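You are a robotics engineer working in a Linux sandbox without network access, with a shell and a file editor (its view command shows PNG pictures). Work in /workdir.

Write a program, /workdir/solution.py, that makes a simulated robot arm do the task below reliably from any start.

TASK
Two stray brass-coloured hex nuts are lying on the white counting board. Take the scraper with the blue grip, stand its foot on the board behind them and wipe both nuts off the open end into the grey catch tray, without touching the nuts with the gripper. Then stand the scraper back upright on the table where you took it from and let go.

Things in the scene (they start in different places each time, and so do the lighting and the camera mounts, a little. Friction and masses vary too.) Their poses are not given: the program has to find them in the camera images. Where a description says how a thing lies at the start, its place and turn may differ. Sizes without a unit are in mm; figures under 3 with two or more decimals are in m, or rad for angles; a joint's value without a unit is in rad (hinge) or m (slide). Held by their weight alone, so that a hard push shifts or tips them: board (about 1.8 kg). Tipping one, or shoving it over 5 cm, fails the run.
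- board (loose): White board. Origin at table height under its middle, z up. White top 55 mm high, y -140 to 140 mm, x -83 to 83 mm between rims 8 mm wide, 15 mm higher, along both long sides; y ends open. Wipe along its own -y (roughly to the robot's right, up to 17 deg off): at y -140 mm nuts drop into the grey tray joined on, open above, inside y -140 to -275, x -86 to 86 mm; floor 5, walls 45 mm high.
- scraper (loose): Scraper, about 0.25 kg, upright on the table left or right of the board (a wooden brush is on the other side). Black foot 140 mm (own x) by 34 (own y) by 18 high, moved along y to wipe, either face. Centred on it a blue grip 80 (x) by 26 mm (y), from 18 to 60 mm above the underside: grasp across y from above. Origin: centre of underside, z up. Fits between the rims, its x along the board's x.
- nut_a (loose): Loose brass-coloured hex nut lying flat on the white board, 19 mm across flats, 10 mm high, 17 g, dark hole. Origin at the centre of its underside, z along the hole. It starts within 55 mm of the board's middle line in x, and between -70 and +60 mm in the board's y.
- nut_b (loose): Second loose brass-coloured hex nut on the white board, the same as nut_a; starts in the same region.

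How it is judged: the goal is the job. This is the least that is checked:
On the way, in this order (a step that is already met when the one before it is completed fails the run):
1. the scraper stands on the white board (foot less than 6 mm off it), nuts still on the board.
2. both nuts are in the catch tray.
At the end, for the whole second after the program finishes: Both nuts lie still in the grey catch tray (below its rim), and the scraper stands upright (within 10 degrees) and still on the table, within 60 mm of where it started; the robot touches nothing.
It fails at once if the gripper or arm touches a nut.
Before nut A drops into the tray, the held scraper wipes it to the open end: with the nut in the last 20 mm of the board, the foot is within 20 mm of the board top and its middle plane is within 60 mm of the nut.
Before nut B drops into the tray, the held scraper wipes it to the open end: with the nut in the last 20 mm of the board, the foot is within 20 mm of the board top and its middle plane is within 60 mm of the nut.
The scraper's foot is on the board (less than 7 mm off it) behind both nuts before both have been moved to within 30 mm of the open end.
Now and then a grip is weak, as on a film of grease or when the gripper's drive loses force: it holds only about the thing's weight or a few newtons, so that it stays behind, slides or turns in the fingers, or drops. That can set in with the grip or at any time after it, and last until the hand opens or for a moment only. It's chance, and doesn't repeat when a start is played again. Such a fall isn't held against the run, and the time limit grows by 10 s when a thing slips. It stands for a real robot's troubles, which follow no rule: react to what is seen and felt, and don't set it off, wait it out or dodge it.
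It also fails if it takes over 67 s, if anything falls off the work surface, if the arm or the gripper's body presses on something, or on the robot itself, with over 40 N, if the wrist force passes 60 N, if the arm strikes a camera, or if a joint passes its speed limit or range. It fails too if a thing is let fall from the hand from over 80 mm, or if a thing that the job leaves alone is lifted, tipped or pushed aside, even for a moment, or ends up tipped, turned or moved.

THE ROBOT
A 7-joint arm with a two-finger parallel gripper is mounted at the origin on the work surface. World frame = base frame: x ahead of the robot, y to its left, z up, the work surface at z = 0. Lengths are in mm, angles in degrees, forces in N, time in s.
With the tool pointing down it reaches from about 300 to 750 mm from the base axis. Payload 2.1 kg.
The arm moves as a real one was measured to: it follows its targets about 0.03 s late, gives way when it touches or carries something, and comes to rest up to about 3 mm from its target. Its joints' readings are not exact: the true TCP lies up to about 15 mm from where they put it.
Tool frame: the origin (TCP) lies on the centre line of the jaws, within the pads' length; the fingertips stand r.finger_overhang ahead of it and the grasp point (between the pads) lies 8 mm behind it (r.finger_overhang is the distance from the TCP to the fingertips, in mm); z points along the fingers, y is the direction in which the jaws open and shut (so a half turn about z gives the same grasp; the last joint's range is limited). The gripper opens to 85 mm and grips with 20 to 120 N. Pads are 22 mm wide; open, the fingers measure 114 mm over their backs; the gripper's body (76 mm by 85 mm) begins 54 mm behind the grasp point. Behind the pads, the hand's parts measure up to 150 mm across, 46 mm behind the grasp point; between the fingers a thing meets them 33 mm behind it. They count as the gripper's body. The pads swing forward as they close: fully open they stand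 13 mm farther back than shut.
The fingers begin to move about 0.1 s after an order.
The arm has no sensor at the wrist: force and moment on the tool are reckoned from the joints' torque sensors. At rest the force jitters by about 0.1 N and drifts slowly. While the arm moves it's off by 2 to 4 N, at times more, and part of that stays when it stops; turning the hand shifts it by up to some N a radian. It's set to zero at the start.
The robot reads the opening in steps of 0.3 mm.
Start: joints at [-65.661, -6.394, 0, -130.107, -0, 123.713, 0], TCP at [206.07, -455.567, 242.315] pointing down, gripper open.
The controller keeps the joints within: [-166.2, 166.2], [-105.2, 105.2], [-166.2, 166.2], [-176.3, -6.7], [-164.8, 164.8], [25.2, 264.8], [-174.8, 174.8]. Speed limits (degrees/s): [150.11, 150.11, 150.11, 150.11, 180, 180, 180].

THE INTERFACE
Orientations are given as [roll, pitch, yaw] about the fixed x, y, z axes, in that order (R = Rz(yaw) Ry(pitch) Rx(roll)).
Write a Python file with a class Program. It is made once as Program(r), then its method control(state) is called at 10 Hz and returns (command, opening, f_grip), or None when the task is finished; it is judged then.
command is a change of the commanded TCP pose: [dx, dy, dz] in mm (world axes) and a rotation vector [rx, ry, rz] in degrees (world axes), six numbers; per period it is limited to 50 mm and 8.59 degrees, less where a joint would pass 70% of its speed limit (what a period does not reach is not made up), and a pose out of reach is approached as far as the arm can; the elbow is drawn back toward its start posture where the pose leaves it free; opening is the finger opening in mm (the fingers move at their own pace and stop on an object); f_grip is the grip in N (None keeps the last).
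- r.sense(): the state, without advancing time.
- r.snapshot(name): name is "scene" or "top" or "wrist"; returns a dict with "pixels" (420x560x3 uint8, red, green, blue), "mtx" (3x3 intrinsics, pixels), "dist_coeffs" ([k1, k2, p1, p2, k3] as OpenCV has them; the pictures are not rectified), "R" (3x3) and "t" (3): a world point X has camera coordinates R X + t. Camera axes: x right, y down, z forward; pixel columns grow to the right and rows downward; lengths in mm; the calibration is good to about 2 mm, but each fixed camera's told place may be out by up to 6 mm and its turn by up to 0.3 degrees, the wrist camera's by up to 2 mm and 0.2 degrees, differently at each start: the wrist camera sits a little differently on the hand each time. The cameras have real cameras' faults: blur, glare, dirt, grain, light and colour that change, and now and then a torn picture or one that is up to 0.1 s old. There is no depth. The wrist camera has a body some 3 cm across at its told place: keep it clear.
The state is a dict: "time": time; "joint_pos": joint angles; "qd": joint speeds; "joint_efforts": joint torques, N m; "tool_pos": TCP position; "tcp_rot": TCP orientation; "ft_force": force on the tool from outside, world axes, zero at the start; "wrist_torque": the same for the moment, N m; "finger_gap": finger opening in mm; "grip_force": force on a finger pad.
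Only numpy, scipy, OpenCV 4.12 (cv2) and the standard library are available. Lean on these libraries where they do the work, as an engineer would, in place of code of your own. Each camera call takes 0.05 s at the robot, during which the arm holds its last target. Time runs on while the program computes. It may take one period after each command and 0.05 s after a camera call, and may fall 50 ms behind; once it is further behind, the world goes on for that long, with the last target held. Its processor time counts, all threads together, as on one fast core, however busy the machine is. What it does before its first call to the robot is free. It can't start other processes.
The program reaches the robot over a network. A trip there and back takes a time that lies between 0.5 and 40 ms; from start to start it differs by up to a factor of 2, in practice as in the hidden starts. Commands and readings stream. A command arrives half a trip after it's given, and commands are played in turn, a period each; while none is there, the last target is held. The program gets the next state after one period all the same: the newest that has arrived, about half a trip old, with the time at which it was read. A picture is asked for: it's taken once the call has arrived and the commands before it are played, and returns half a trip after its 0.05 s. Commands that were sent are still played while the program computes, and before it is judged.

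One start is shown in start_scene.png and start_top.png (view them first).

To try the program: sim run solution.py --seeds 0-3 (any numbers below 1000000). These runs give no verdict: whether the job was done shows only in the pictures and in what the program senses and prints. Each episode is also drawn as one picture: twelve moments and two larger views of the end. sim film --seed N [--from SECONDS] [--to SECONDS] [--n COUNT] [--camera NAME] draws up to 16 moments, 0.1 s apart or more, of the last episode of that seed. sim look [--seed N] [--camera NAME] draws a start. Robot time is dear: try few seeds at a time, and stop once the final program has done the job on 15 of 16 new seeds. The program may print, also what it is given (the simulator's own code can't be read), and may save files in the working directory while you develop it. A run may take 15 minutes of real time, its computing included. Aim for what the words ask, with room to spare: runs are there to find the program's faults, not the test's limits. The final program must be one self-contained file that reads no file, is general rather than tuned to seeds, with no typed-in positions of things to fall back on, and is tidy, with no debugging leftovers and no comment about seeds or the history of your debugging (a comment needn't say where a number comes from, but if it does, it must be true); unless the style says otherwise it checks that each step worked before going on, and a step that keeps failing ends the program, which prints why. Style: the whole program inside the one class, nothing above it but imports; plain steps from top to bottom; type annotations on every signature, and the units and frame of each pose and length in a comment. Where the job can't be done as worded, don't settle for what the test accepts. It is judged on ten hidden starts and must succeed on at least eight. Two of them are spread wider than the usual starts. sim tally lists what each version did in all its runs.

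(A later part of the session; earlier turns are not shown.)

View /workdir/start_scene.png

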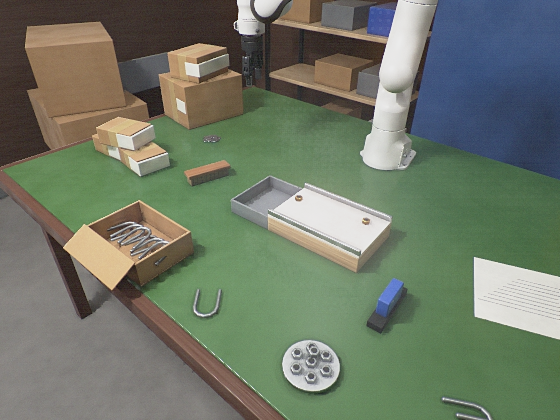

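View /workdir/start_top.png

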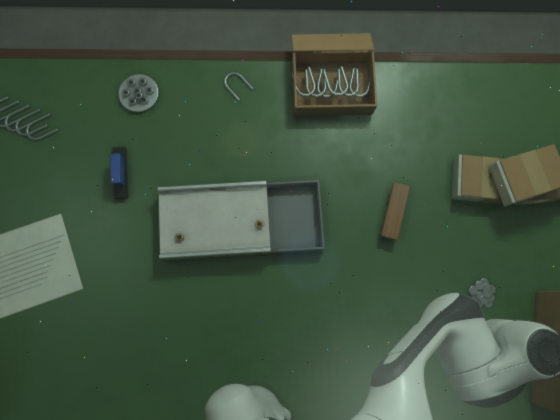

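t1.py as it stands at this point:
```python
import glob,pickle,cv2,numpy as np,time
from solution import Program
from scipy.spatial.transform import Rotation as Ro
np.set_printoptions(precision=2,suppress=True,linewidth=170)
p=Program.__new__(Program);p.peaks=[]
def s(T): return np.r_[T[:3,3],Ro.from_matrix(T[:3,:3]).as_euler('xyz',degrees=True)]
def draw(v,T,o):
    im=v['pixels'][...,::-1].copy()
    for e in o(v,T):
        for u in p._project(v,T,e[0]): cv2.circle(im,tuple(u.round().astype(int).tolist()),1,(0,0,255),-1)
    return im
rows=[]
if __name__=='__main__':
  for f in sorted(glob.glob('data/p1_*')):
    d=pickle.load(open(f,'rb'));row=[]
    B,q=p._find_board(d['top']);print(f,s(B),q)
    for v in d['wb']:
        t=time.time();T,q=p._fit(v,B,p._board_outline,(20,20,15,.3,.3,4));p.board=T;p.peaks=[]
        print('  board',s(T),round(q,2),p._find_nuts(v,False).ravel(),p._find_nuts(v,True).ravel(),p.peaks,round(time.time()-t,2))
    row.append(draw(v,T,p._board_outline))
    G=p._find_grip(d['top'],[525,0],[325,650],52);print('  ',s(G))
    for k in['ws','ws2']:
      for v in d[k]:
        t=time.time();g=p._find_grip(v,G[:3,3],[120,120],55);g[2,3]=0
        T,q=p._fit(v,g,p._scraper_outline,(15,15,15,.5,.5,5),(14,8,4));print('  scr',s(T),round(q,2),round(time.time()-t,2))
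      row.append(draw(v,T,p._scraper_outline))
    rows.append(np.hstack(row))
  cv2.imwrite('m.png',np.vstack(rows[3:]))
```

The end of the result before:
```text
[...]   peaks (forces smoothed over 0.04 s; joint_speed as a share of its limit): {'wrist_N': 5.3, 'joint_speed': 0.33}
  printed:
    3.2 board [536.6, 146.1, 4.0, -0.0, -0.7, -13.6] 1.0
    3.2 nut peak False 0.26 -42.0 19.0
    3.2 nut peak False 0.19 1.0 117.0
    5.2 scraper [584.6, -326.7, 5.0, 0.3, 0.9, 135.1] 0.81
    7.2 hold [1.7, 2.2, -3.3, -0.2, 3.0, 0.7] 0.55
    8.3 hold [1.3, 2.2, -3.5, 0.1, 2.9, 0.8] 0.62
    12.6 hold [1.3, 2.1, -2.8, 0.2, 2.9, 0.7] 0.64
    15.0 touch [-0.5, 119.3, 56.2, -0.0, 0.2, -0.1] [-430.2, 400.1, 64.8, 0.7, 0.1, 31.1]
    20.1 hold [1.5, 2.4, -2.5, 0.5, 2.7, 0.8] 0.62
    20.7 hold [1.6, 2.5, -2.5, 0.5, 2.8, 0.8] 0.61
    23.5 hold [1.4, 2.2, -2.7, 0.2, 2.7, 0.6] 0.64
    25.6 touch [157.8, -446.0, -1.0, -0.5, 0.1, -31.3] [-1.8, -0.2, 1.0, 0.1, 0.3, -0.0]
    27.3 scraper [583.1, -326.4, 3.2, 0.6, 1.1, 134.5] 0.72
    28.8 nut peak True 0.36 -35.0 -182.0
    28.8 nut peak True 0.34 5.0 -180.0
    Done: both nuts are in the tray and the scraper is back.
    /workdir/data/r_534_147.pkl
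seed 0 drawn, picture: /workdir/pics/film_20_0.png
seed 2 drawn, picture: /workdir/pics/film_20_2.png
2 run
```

```bash
cd /workdir; cat > t2.py <<'E'
import sys,pickle,cv2,numpy as np
from dev import Program
np.set_printoptions(precision=1,suppress=True,linewidth=170)
d=pickle.load(open(sys.argv[1],'rb'))
ims=[]
for st,c,v in d['views'][1:]:
    im=v['pixels'][...,::-1].copy();cv2.putText(im,f"{st['time']:.1f}",(5,20),0,.7,(0,0,255),2);ims.append(im)
ims=ims[int(sys.argv[2]) if len(sys.argv)>2 else 0:][:12]
while len(ims)%3: ims.append(ims[0]*0)
cv2.imwrite('m.png',np.vstack([np.hstack(ims[i:i+3]) for i in range(0,len(ims),3)]))
E
cat > t3.py <<'E'
import sys,pickle,numpy as np
np.set_printoptions(precision=1,suppress=True,linewidth=170)
d=pickle.load(open(sys.argv[1],'rb'))
for s,c,o in d['log']:
    if float(sys.argv[2])<=s['time']<=float(sys.argv[3]): print(round(s['time'],1),s['tool_pos'],s['tool_pos']-c[:3,3],s['ft_force'],o,round(s['finger_gap'],1),round(s['grip_force'],1))
E
python3 t2.py data/r_637_162.pkl; python3 t3.py data/r_637_162.pkl 6 9.2;python3 t3.py data/r_637_162.pkl 13.5 20.6
```

View /workdir/m.png

```text
6.0 [ 577.9 -417.2  116.5] [-4.8  1.7 15.4] [-7.2 -2.6  2.9] 48.0 75.0 0.0
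6.1 [ 583.4 -416.7   92.9] [-2.   2.5  1.6] [-8.  -3.8 -2. ] 48.0 61.0 0.0
6.2 [ 586.2 -417.2   81. ] [ 0.9  2.  -7.8] [-6.8 -3.7 -3.8] 48.0 48.4 0.0
6.3 [ 586.  -420.    85.2] [ 0.6 -0.5  3.4] [-6.4 -2.1 -0.2] 48.0 47.9 0.0
6.4 [ 584.3 -419.6   82.4] [-1.1  0.1 10.6] [-6.4 -2.8  1.9] 48.0 47.9 0.0
6.5 [ 583.8 -418.8   67.7] [-1.6  1.2  7. ] [-7.4 -3.3  0.1] 48.0 47.9 0.0
6.6 [ 584.2 -419.4   52.3] [-1.3  0.9  1.7] [-7.2 -2.3 -0.7] 48.0 47.9 0.0
6.7 [ 583.9 -420.    44.4] [-1.5  0.6  0.6] [-7.1 -3.  -1.3] 48.0 47.9 0.0
6.8 [ 584.2 -420.2   42.1] [-1.3  0.4  0.8] [-8.5 -2.5 -1. ] 48.0 47.9 0.0
6.9 [ 584.3 -420.1   41.8] [-1.1  0.5  0.5] [-8.4 -1.6  0.2] 48.0 47.9 0.0
7.0 [ 584.5 -420.2   42. ] [-0.9  0.4  0.7] [-8.5 -2.5 -0.9] 0 47.9 0.0
7.1 [ 584.5 -420.3   42. ] [-1.   0.3  0.8] [-8.9 -1.9 -0.4] 0 37.2 0.0
7.2 [ 584.9 -421.8   42.9] [-0.6 -1.2  1.7] [-6.1 -2.5 -2.7] 0 25.5 59.3
7.3 [ 584.9 -421.8   42.9] [-0.5 -1.2  1.6] [-6.6 -3.3 -1. ] 0 25.5 59.9
7.4 [ 585.  -421.8   43. ] [-0.5 -1.2 -0.8] [-6.6 -3.6 -2.6] 0 25.5 59.8
7.5 [ 585.  -421.2   43.5] [-0.4 -0.6 -5.3] [-5.6 -1.9 -5.1] 0 25.5 59.4
7.6 [ 585.6 -420.6   47.3] [ 0.1  0.  -3.9] [-7.2 -1.6 -5.6] 0 25.5 59.4
7.7 [ 585.6 -420.7   51.4] [ 0.1 -0.1  0.1] [-6.7 -1.7 -5.1] 0 25.5 59.4
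7.8 [ 584.8 -420.6   51. ] [-0.7 -0.  -0.3] [-6.4 -2.7 -3.8] 0 25.5 59.4
8.0 [ 584.4 -420.2   50.3] [-0.9  0.5 -3.8] [-6.7 -2.8 -3.9] 0 25.5 59.4
8.1 [ 585.6 -420.8   54.2] [ 0.6 -0.  -7.9] [-6.4 -1.9 -6.3] 0 25.5 59.4
8.2 [ 585.9 -421.6   64.7] [ 1.4 -0.6 -9.2] [-7.3 -2.8 -4.9] 0 25.5 59.4
8.3 [ 584.9 -422.4   80.3] [ 0.9 -1.2 -7.7] [-7.3 -2.6 -5.2] 0 25.5 59.3
8.4 [ 583.9 -422.8   96. ] [ 0.5 -1.3 -6. ] [-8.2 -1.8 -4.6] 0 25.5 59.3
8.5 [ 583.  -422.9  109. ] [ 0.1 -1.2 -5. ] [-6.5 -1.5 -4.8] 0 25.5 59.3
8.6 [ 582.4 -422.7  118.5] [-0.2 -0.9 -3.5] [-6.4 -4.7 -5.5] 0 25.5 59.3
8.7 [ 581.9 -422.6  123.8] [-0.6 -0.7 -0.9] [-7.7 -2.6 -3.5] 0 25.5 59.3
8.8 [ 581.7 -422.4  124.3] [-0.8 -0.5 -0.4] [-6.4 -2.6 -4.9] 0 25.5 59.3
8.9 [ 581.4 -421.8  123.4] [-1.1  0.  -1.3] [-7.1 -2.5 -4.7] 0 25.5 59.3
9.1 [ 581.5 -421.5  123.2] [-0.8 -1.8 -1.5] [-8.4 -3.9 -4.1] 0 25.5 59.3
9.2 [ 581.5 -418.6  122.7] [-0.3 -5.4 -2.1] [-6.6 -4.  -3.8] 0 25.5 59.3
13.6 [665.  275.3 123.6] [-1.1 -0.5  0.8] [-6.4 -2.2 -3.8] 0 25.5 59.3
13.7 [664.4 275.  120.1] [-1.7 -0.8  4.2] [-3.9 -0.  -3. ] 0 25.5 59.3
13.8 [664.6 275.  111.6] [-1.6 -0.8  2.6] [-6.  -0.3 -3.6] 0 25.5 59.3
13.9 [665.  275.1 103.3] [-1.3 -0.7 -2.7] [-6.8 -1.8 -4.7] 0 25.5 59.3
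14.0 [665.4 275.3 102.9] [-0.8 -0.5 -3.2] [-6.1 -0.1 -4.6] 0 25.5 59.4
14.1 [666.  275.6 104.9] [-0.3 -0.2 -1.2] [-6.  -0.2 -3.7] 0 25.5 59.4
14.2 [665.7 275.5 104.6] [-0.5 -0.3 -0.7] [-6.6  0.  -3.5] 0 25.5 59.4
14.3 [665.2 275.2 103.8] [-1.  -0.6 -0.7] [-6.1 -0.8 -4. ] 0 25.5 59.4
14.4 [665.  275.1 103. ] [-1.3 -0.7 -0.7] [-5.6 -1.7 -3.4] 0 25.5 59.4
14.5 [664.9 275.1 102.3] [-1.3 -0.7 -0.6] [-5.5 -1.5 -2.3] 0 25.5 59.4
14.6 [665.  275.  102.1] [-1.3 -0.8  0.1] [-6.2 -2.1 -1.9] 0 25.5 59.4
14.7 [665. 275. 102.] [-1.3 -0.8  0.8] [-6.3 -1.8 -1.4] 0 25.5 59.5
14.8 [665.  275.  101.9] [-1.3 -0.8  1.5] [-6.  -1.9 -0. ] 0 25.5 59.6
14.9 [665.  275.  101.8] [-1.2 -0.8  2.1] [-5.8 -2.2  1.1] 0 25.5 59.8
15.0 [665.  275.  101.7] [-1.2 -0.8  2.8] [-6.1 -1.9  2.5] 0 25.5 59.9
15.1 [665.1 274.9 101.6] [-1.2 -0.8  3.5] [-6.7 -2.2  4.2] 0 25.5 60.1
15.2 [665.1 275.  101.7] [-1.1 -0.8  0.1] [-7.6 -2.8  3. ] 0 25.5 60.1
15.3 [665.1 275.1 101.8] [-1.1 -0.7  0.3] [-7.2 -2.8  1.3] 0 25.5 60.0
15.4 [665.1 275.1 101.8] [-1.  -0.3  0.3] [-7.2 -2.7  1. ] 0 25.5 60.0
15.5 [665.1 274.9 101.8] [-0.6  0.9  0.2] [-7.1 -1.9  0.2] 0 25.5 59.9
15.6 [664.9 274.5 101.8] [-0.1  2.7  0.2] [-4.5  0.7 -0.3] 0 25.5 59.8
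15.7 [664.6 272.9 101.9] [0.5 4.2 0.4] [-2.9  3.2 -0.4] 0 25.5 59.8
15.8 [663.8 268.8 102. ] [0.7 4.1 0.4] [-6.4  2.1 -0.9] 0 25.5 59.8
15.9 [662.6 264.2 101.9] [0.9 4.2 0.4] [-4.5  5.  -1.7] 0 25.5 59.8
16.0 [661.3 258.9 101.9] [1.2 4.5 0.4] [-3.9  1.9 -0.4] 0 25.5 59.7
16.1 [659.6 252.9 101.9] [1.3 4.8 0.3] [-5.8  3.2 -0.8] 0 25.5 59.7
16.2 [657.7 246.1 101.8] [1.4 5.  0.3] [-4.5  3.   0.6] 0 25.5 59.7
16.3 [655.6 238.7 101.8] [1.6 5.1 0.2] [-6.7  2.5 -0.1] 0 25.5 59.7
16.4 [653.4 230.6 101.7] [1.7 5.2 0.2] [-4.3  2.9 -2.1] 0 25.5 59.7
16.5 [650.9 222.  101.6] [1.7 5.3 0.1] [-4.6  1.3 -1.5] 0 25.5 59.7
16.6 [648.4 213.  101.6] [1.8 5.4 0.1] [-6.5  3.  -1.6] 0 25.5 59.7
16.7 [645.7 203.5 101.5] [1.8 5.4 0. ] [-4.2  2.1 -1.7] 0 25.5 59.7
16.8 [642.9 193.6 101.4] [ 1.9  5.4 -0. ] [-3.5  2.5 -0.6] 0 25.5 59.7
16.9 [640.  183.6 101.4] [ 1.9  5.4 -0.1] [-4.1  1.2 -2.2] 0 25.5 59.7
17.0 [637.  173.3 101.3] [ 1.9  5.4 -0.2] [-5.   3.5  0.5] 0 25.5 59.7
17.1 [634.  163.  101.2] [ 1.8  5.4 -0.2] [-5.6  1.5 -1.2] 0 25.5 59.7
17.2 [631.  152.6 101.2] [ 1.8  5.2 -0.3] [-4.7  0.5 -1.3] 0 25.5 59.7
17.3 [628.  142.2 101.1] [ 1.7  5.1 -0.3] [-4.3  0.8 -2.1] 0 25.5 59.7
17.4 [625. 132. 101.] [ 1.7  5.  -0.4] [-5.3  1.4 -1.3] 0 25.5 59.7
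17.5 [622.1 122.  101. ] [ 1.6  4.8 -0.4] [-5.7  2.2 -3. ] 0 25.5 59.7
17.6 [619.2 112.3 100.9] [ 1.5  4.6 -0.5] [-5.8  1.8 -3.1] 0 25.5 59.6
17.7 [616.5 102.9 100.9] [ 1.4  4.4 -0.5] [-4.9  2.8 -2.9] 0 25.5 59.6
17.8 [613.9  94.  100.8] [ 1.3  4.2 -0.5] [-5.5  2.6 -1.6] 0 25.5 59.6
17.9 [611.4  85.6 100.8] [ 1.1  3.9 -0.6] [-4.1  0.7 -1.3] 0 25.5 59.6
18.0 [609.1  77.7 100.7] [ 1.   3.6 -0.6] [-3.   1.2 -1.8] 0 25.5 59.6
18.1 [606.9  70.4 100.7] [ 0.9  3.4 -0.6] [-4.2  2.3 -2.8] 0 25.5 59.6
18.2 [605.   63.9 100.7] [ 0.8  3.1 -0.7] [-5.6  0.3 -2.5] 0 25.5 59.6
18.3 [603.3  58.  100.6] [ 0.6  2.8 -0.7] [-4.7 -0.9 -2.3] 0 25.5 59.6
18.4 [601.8  53.  100.6] [ 0.5  2.5 -0.7] [-5.3  1.  -1.5] 0 25.5 59.6
18.5 [600.5  48.7 100.6] [ 0.3  2.1 -0.7] [-4.4  1.  -0.7] 0 25.5 59.6
18.6 [599.3  45.  100.3] [ 0.1  1.5 -1. ] [-6.1  2.9 -3.5] 0 25.5 59.9
18.7 [598.6  42.5 100.4] [-0.   1.3 -0.9] [-6.5  0.8 -4. ] 0 25.5 59.9
18.8 [598.1  40.7 100.4] [-0.1  0.9 -0.9] [-5.4  1.6 -3.2] 0 25.5 59.9
18.9 [597.8  39.8 100.4] [-0.3  0.4 -0.9] [-3.2 -0.2 -2.6] 0 25.5 59.9
19.0 [597.8  39.7 100.4] [-0.3  0.3 -0.9] [-3.2 -0.5 -2.9] 0 25.5 59.9
19.1 [597.8  39.7 100.4] [-0.3  0.3 -0.9] [-3.1 -0.4 -2.9] 0 25.5 59.9
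19.2 [597.8  39.7 100.4] [-0.3  0.3 -0.9] [-3.1  0.  -2.9] 0 25.5 59.9
19.3 [597.8  40.1 100.4] [-1.1 -2.1 -1.1] [-4.5 -2.2 -3.1] 0 25.5 59.8
19.4 [598.1  43.5 100.8] [-2.9 -5.9 -1.2] [-5.1 -2.6 -4.1] 0 25.5 59.7
19.5 [600.2  53.3 101.7] [-3.3 -5.  -0.9] [-5.9 -2.2 -3.8] 0 25.5 59.7
19.6 [602.8  64.2 102.1] [-2.8 -1.3 -1. ] [-5.8 -0.9 -3. ] 0 25.5 59.7
19.7 [604.7  69.8 102.1] [-1.7  1.5 -1.2] [-5.3 -0.8 -3.1] 0 25.5 59.7
19.8 [605.4  69.4 102.5] [-1.   1.1 -3.3] [-6.1 -1.9 -4.8] 0 25.5 59.7
19.9 [606.   68.2 104.9] [-0.4 -0.1 -5.9] [-5.6 -1.1 -4.7] 0 25.5 59.7
20.0 [606.1  68.2 110.4] [-0.3 -0.  -2.9] [-4.1 -0.1 -4.8] 0 25.5 59.7
20.1 [605.6  68.2 113.7] [-0.7 -0.1  0.3] [-5.6  0.3 -3.7] 0 25.5 59.7
20.2 [605.1  68.1 112.7] [-1.2 -0.1 -0.6] [-5.9 -1.  -5.1] 0 25.5 59.7
20.4 [604.9  68.1 112. ] [-1.5 -0.1 -1.3] [-5.3 -1.8 -4.5] 0 25.5 59.7
20.6 [604.9  68.2 112. ] [-1.5 -0.1 -1.3] [-4.4 -1.8 -4.8] 0 25.5 59.7
```

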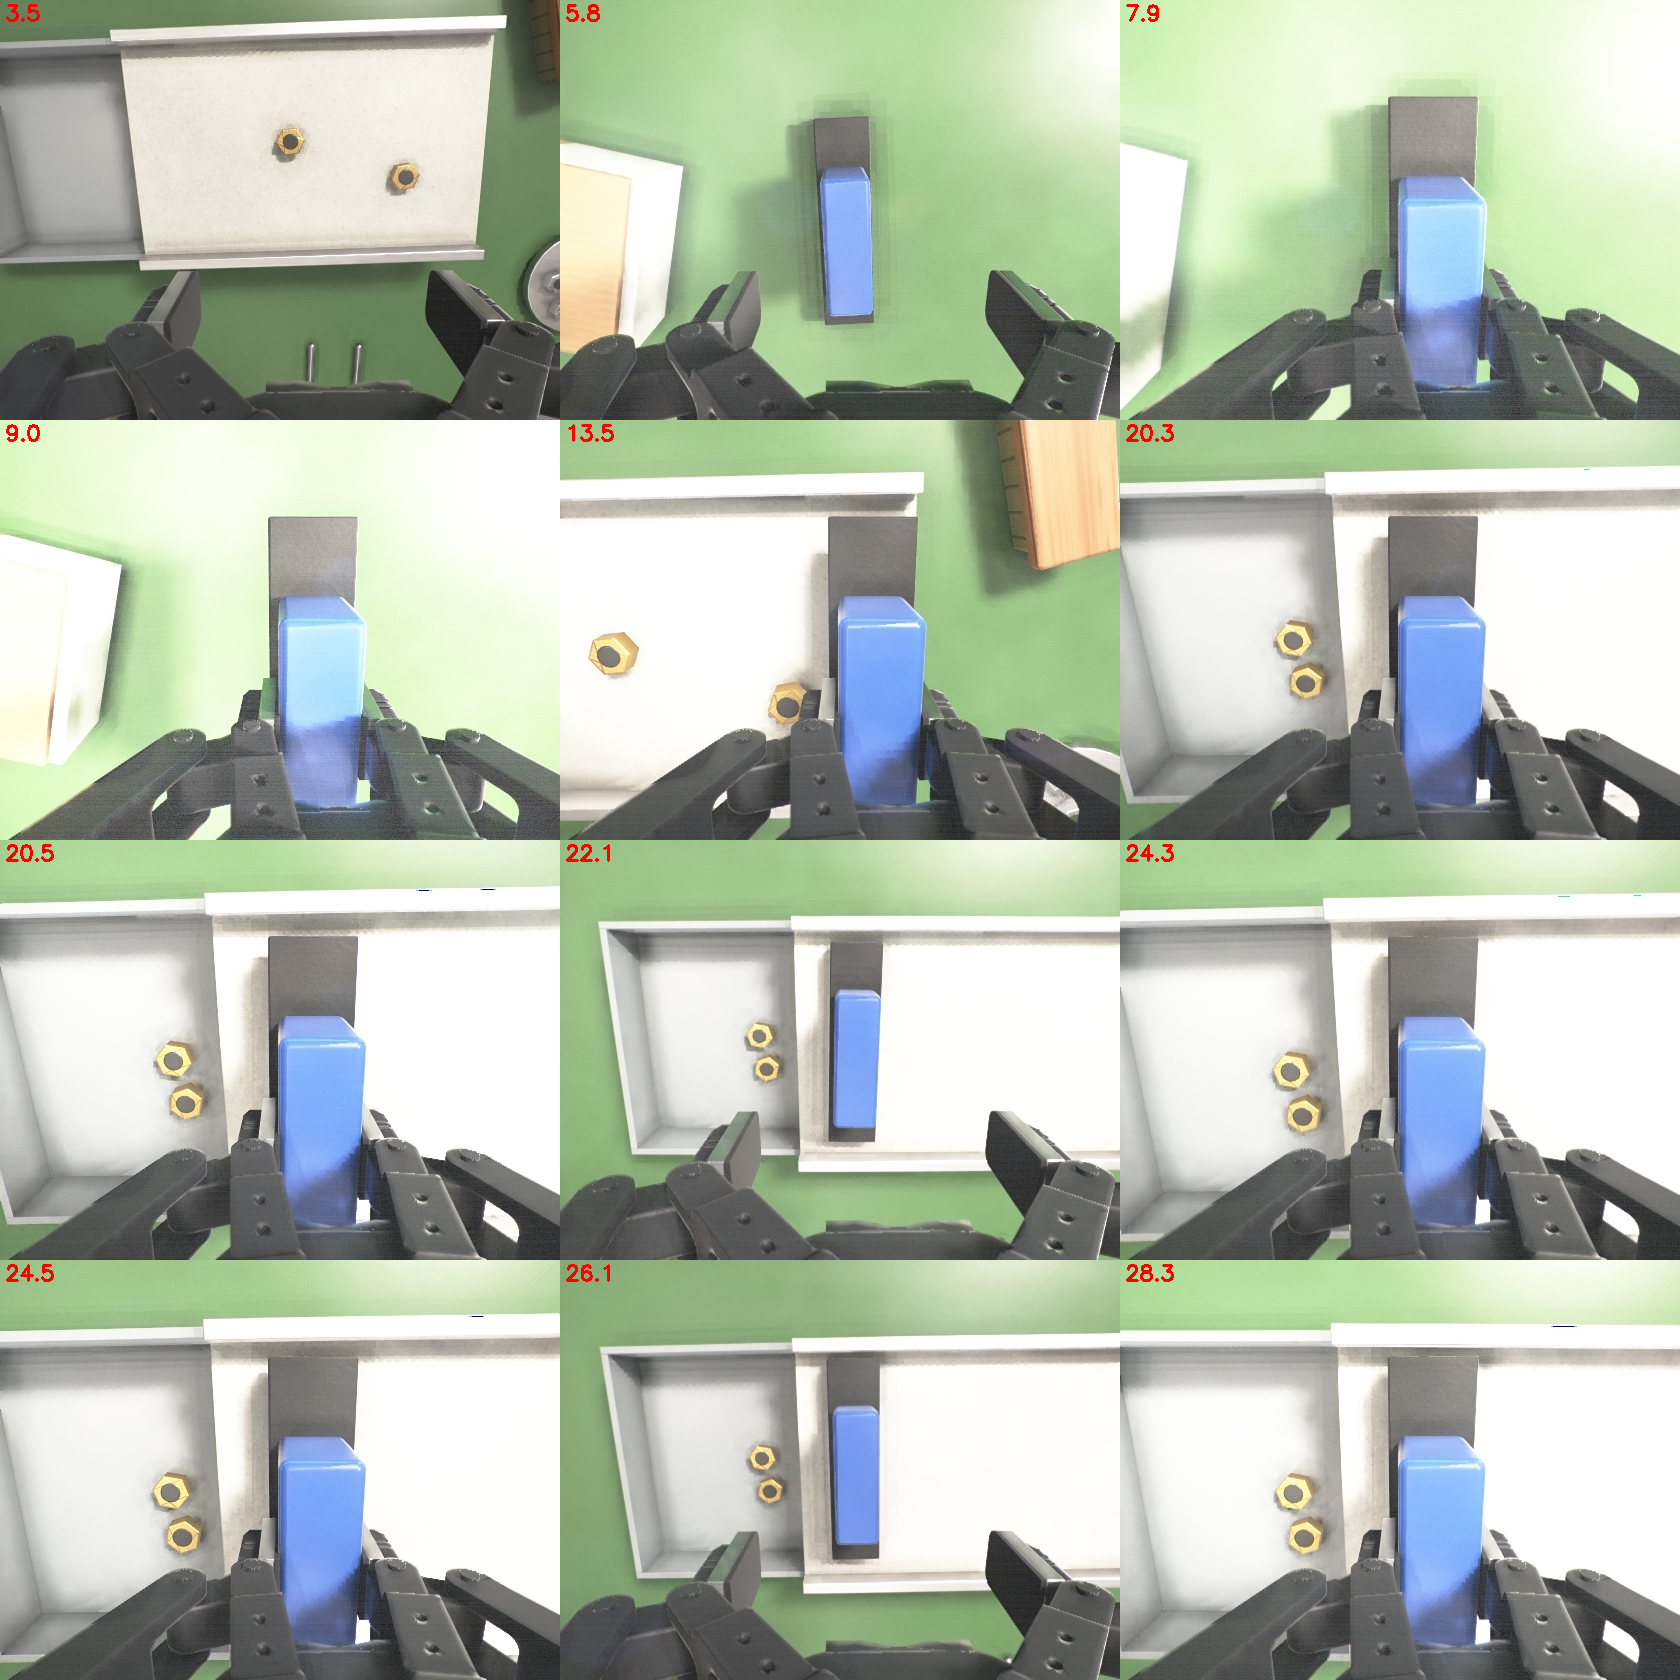

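```bash
cd /workdir; cat > t4.py <<'E'
import sys,glob,pickle,cv2,numpy as np
from itertools import product
from dev import Program
from t1 import s
p=Program.__new__(Program)
def half(v,T):
    out=[]
    for pts,i,c in p._scraper_outline(v,T):
        pts=pts[pts[:,0]<-10]
        if len(pts)>2: out.append((pts,i,c))
    return out
for b,w in((0,0),(2,0),(3,0)):
  print('bevel',b)
  if b:
    Program.GRIP=np.array(list(product((-40,40),(-13+b,13-b),(18,60-b)))+list(product((-40+b,40-b),(-13,13),(18,60-b)))+list(product((-40+b,40-b),(-13+b,13-b),(60,))),float)
  for f in sorted(glob.glob('data/r_*')):
    d=pickle.load(open(f,'rb'))
    for st,c,v in d['views'][1:11]:
        p.state=st;tool=p._tool()
        if st['finger_gap']>40: continue
        T,q=p._fit(v,tool@np.linalg.inv(p.GRASP),half,(5,2,5,.5,5,.5),(24,10,4))
        print(round(st['time'],1),s(p.GRASP@np.linalg.inv(tool)@T),round(q,2))
E
python3 t4.py
```

```text
bevel 0
7.2 [ 1.66  1.49 -2.82 -0.55  2.88  0.04] 0.79
8.3 [ 1.33  1.5  -2.29 -0.17  2.49  0.1 ] 0.93
12.6 [ 1.39  1.49 -2.02 -0.09  2.6   0.15] 0.88
20.1 [ 1.51  1.72 -2.22  0.14  2.58  0.11] 0.88
20.7 [ 1.58  1.81 -2.17  0.1   2.75  0.14] 0.88
23.5 [ 1.38  1.62 -2.09 -0.12  2.45  0.07] 0.93
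7.9 [-0.19  1.16 -4.25 -1.26  3.04  0.34] 0.94
9.0 [-0.57  1.37 -5.34 -1.27  3.41  0.01] 0.87
13.5 [-0.4   1.26 -4.37 -1.01  2.69 -0.05] 0.95
20.3 [-0.5   1.55 -4.44 -0.55  3.41  0.03] 0.94
20.5 [-0.68  1.53 -4.49 -0.43  3.11  0.04] 0.92
24.3 [-0.07  1.45 -5.25 -0.77  3.57 -0.06] 0.79
24.5 [-0.25  1.3  -5.46 -0.84  3.51 -0.12] 0.78
bevel 2
7.2 [ 2.48  1.73  0.57  0.04 -0.88  0.06] 0.87
8.3 [ 2.07  1.45  0.28 -0.06 -0.91 -0.03] 0.98
12.6 [ 1.98  1.43  0.24  0.01 -0.58  0.  ] 0.87
20.1 [ 2.    1.66 -0.09  0.19 -0.29 -0.01] 0.89
20.7 [ 2.17  1.73  0.1   0.19 -0.31 -0.02] 0.89
23.5 [ 2.1   1.75  0.44  0.13 -0.85  0.06] 0.98
7.9 [ 0.77  1.34 -0.7  -0.59 -0.82  0.27] 0.99
9.0 [ 0.1   1.5  -2.38 -0.8   0.28  0.1 ] 0.99
13.5 [ 0.62  1.6  -0.87 -0.25 -1.39  0.03] 0.95
20.3 [ 0.11  1.81 -2.15 -0.25  0.39  0.13] 0.95
20.5 [-0.11  1.58 -2.59 -0.36  0.58  0.02] 0.91
24.3 [ 0.58  1.5  -3.12 -0.55  0.82 -0.18] 0.86
24.5 [ 0.55  1.5  -3.19 -0.47  0.55 -0.13] 0.86
bevel 3
7.2 [ 3.04  1.78  2.57  0.09 -3.25  0.08] 0.86
8.3 [ 2.64  1.56  2.06  0.04 -3.31 -0.02] 0.99
12.6 [ 2.76  1.35  2.63 -0.04 -3.77 -0.1 ] 0.87
20.1 [ 2.49  1.72  1.55  0.21 -2.08  0.04] 0.9
20.7 [ 2.62  1.83  1.64  0.23 -2.02  0.04] 0.84
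23.5 [ 2.65  1.63  2.3   0.06 -3.23 -0.06] 0.98
7.9 [ 1.07  1.29  0.36 -0.76 -2.15  0.26] 0.99
9.0 [ 0.56  1.59 -1.05 -0.85 -1.47  0.18] 0.97
13.5 [ 1.    1.65  0.75 -0.24 -3.07  0.06] 0.93
20.3 [ 0.73  1.78 -0.25 -0.24 -1.98  0.05] 0.88
20.5 [ 0.52  1.7  -0.15 -0.08 -1.91  0.08] 0.97
24.3 [ 0.88  1.71 -1.37 -0.42 -0.84 -0.02] 0.87
24.5 [ 0.73  1.65 -1.31 -0.35 -1.09  0.  ] 0.86
```

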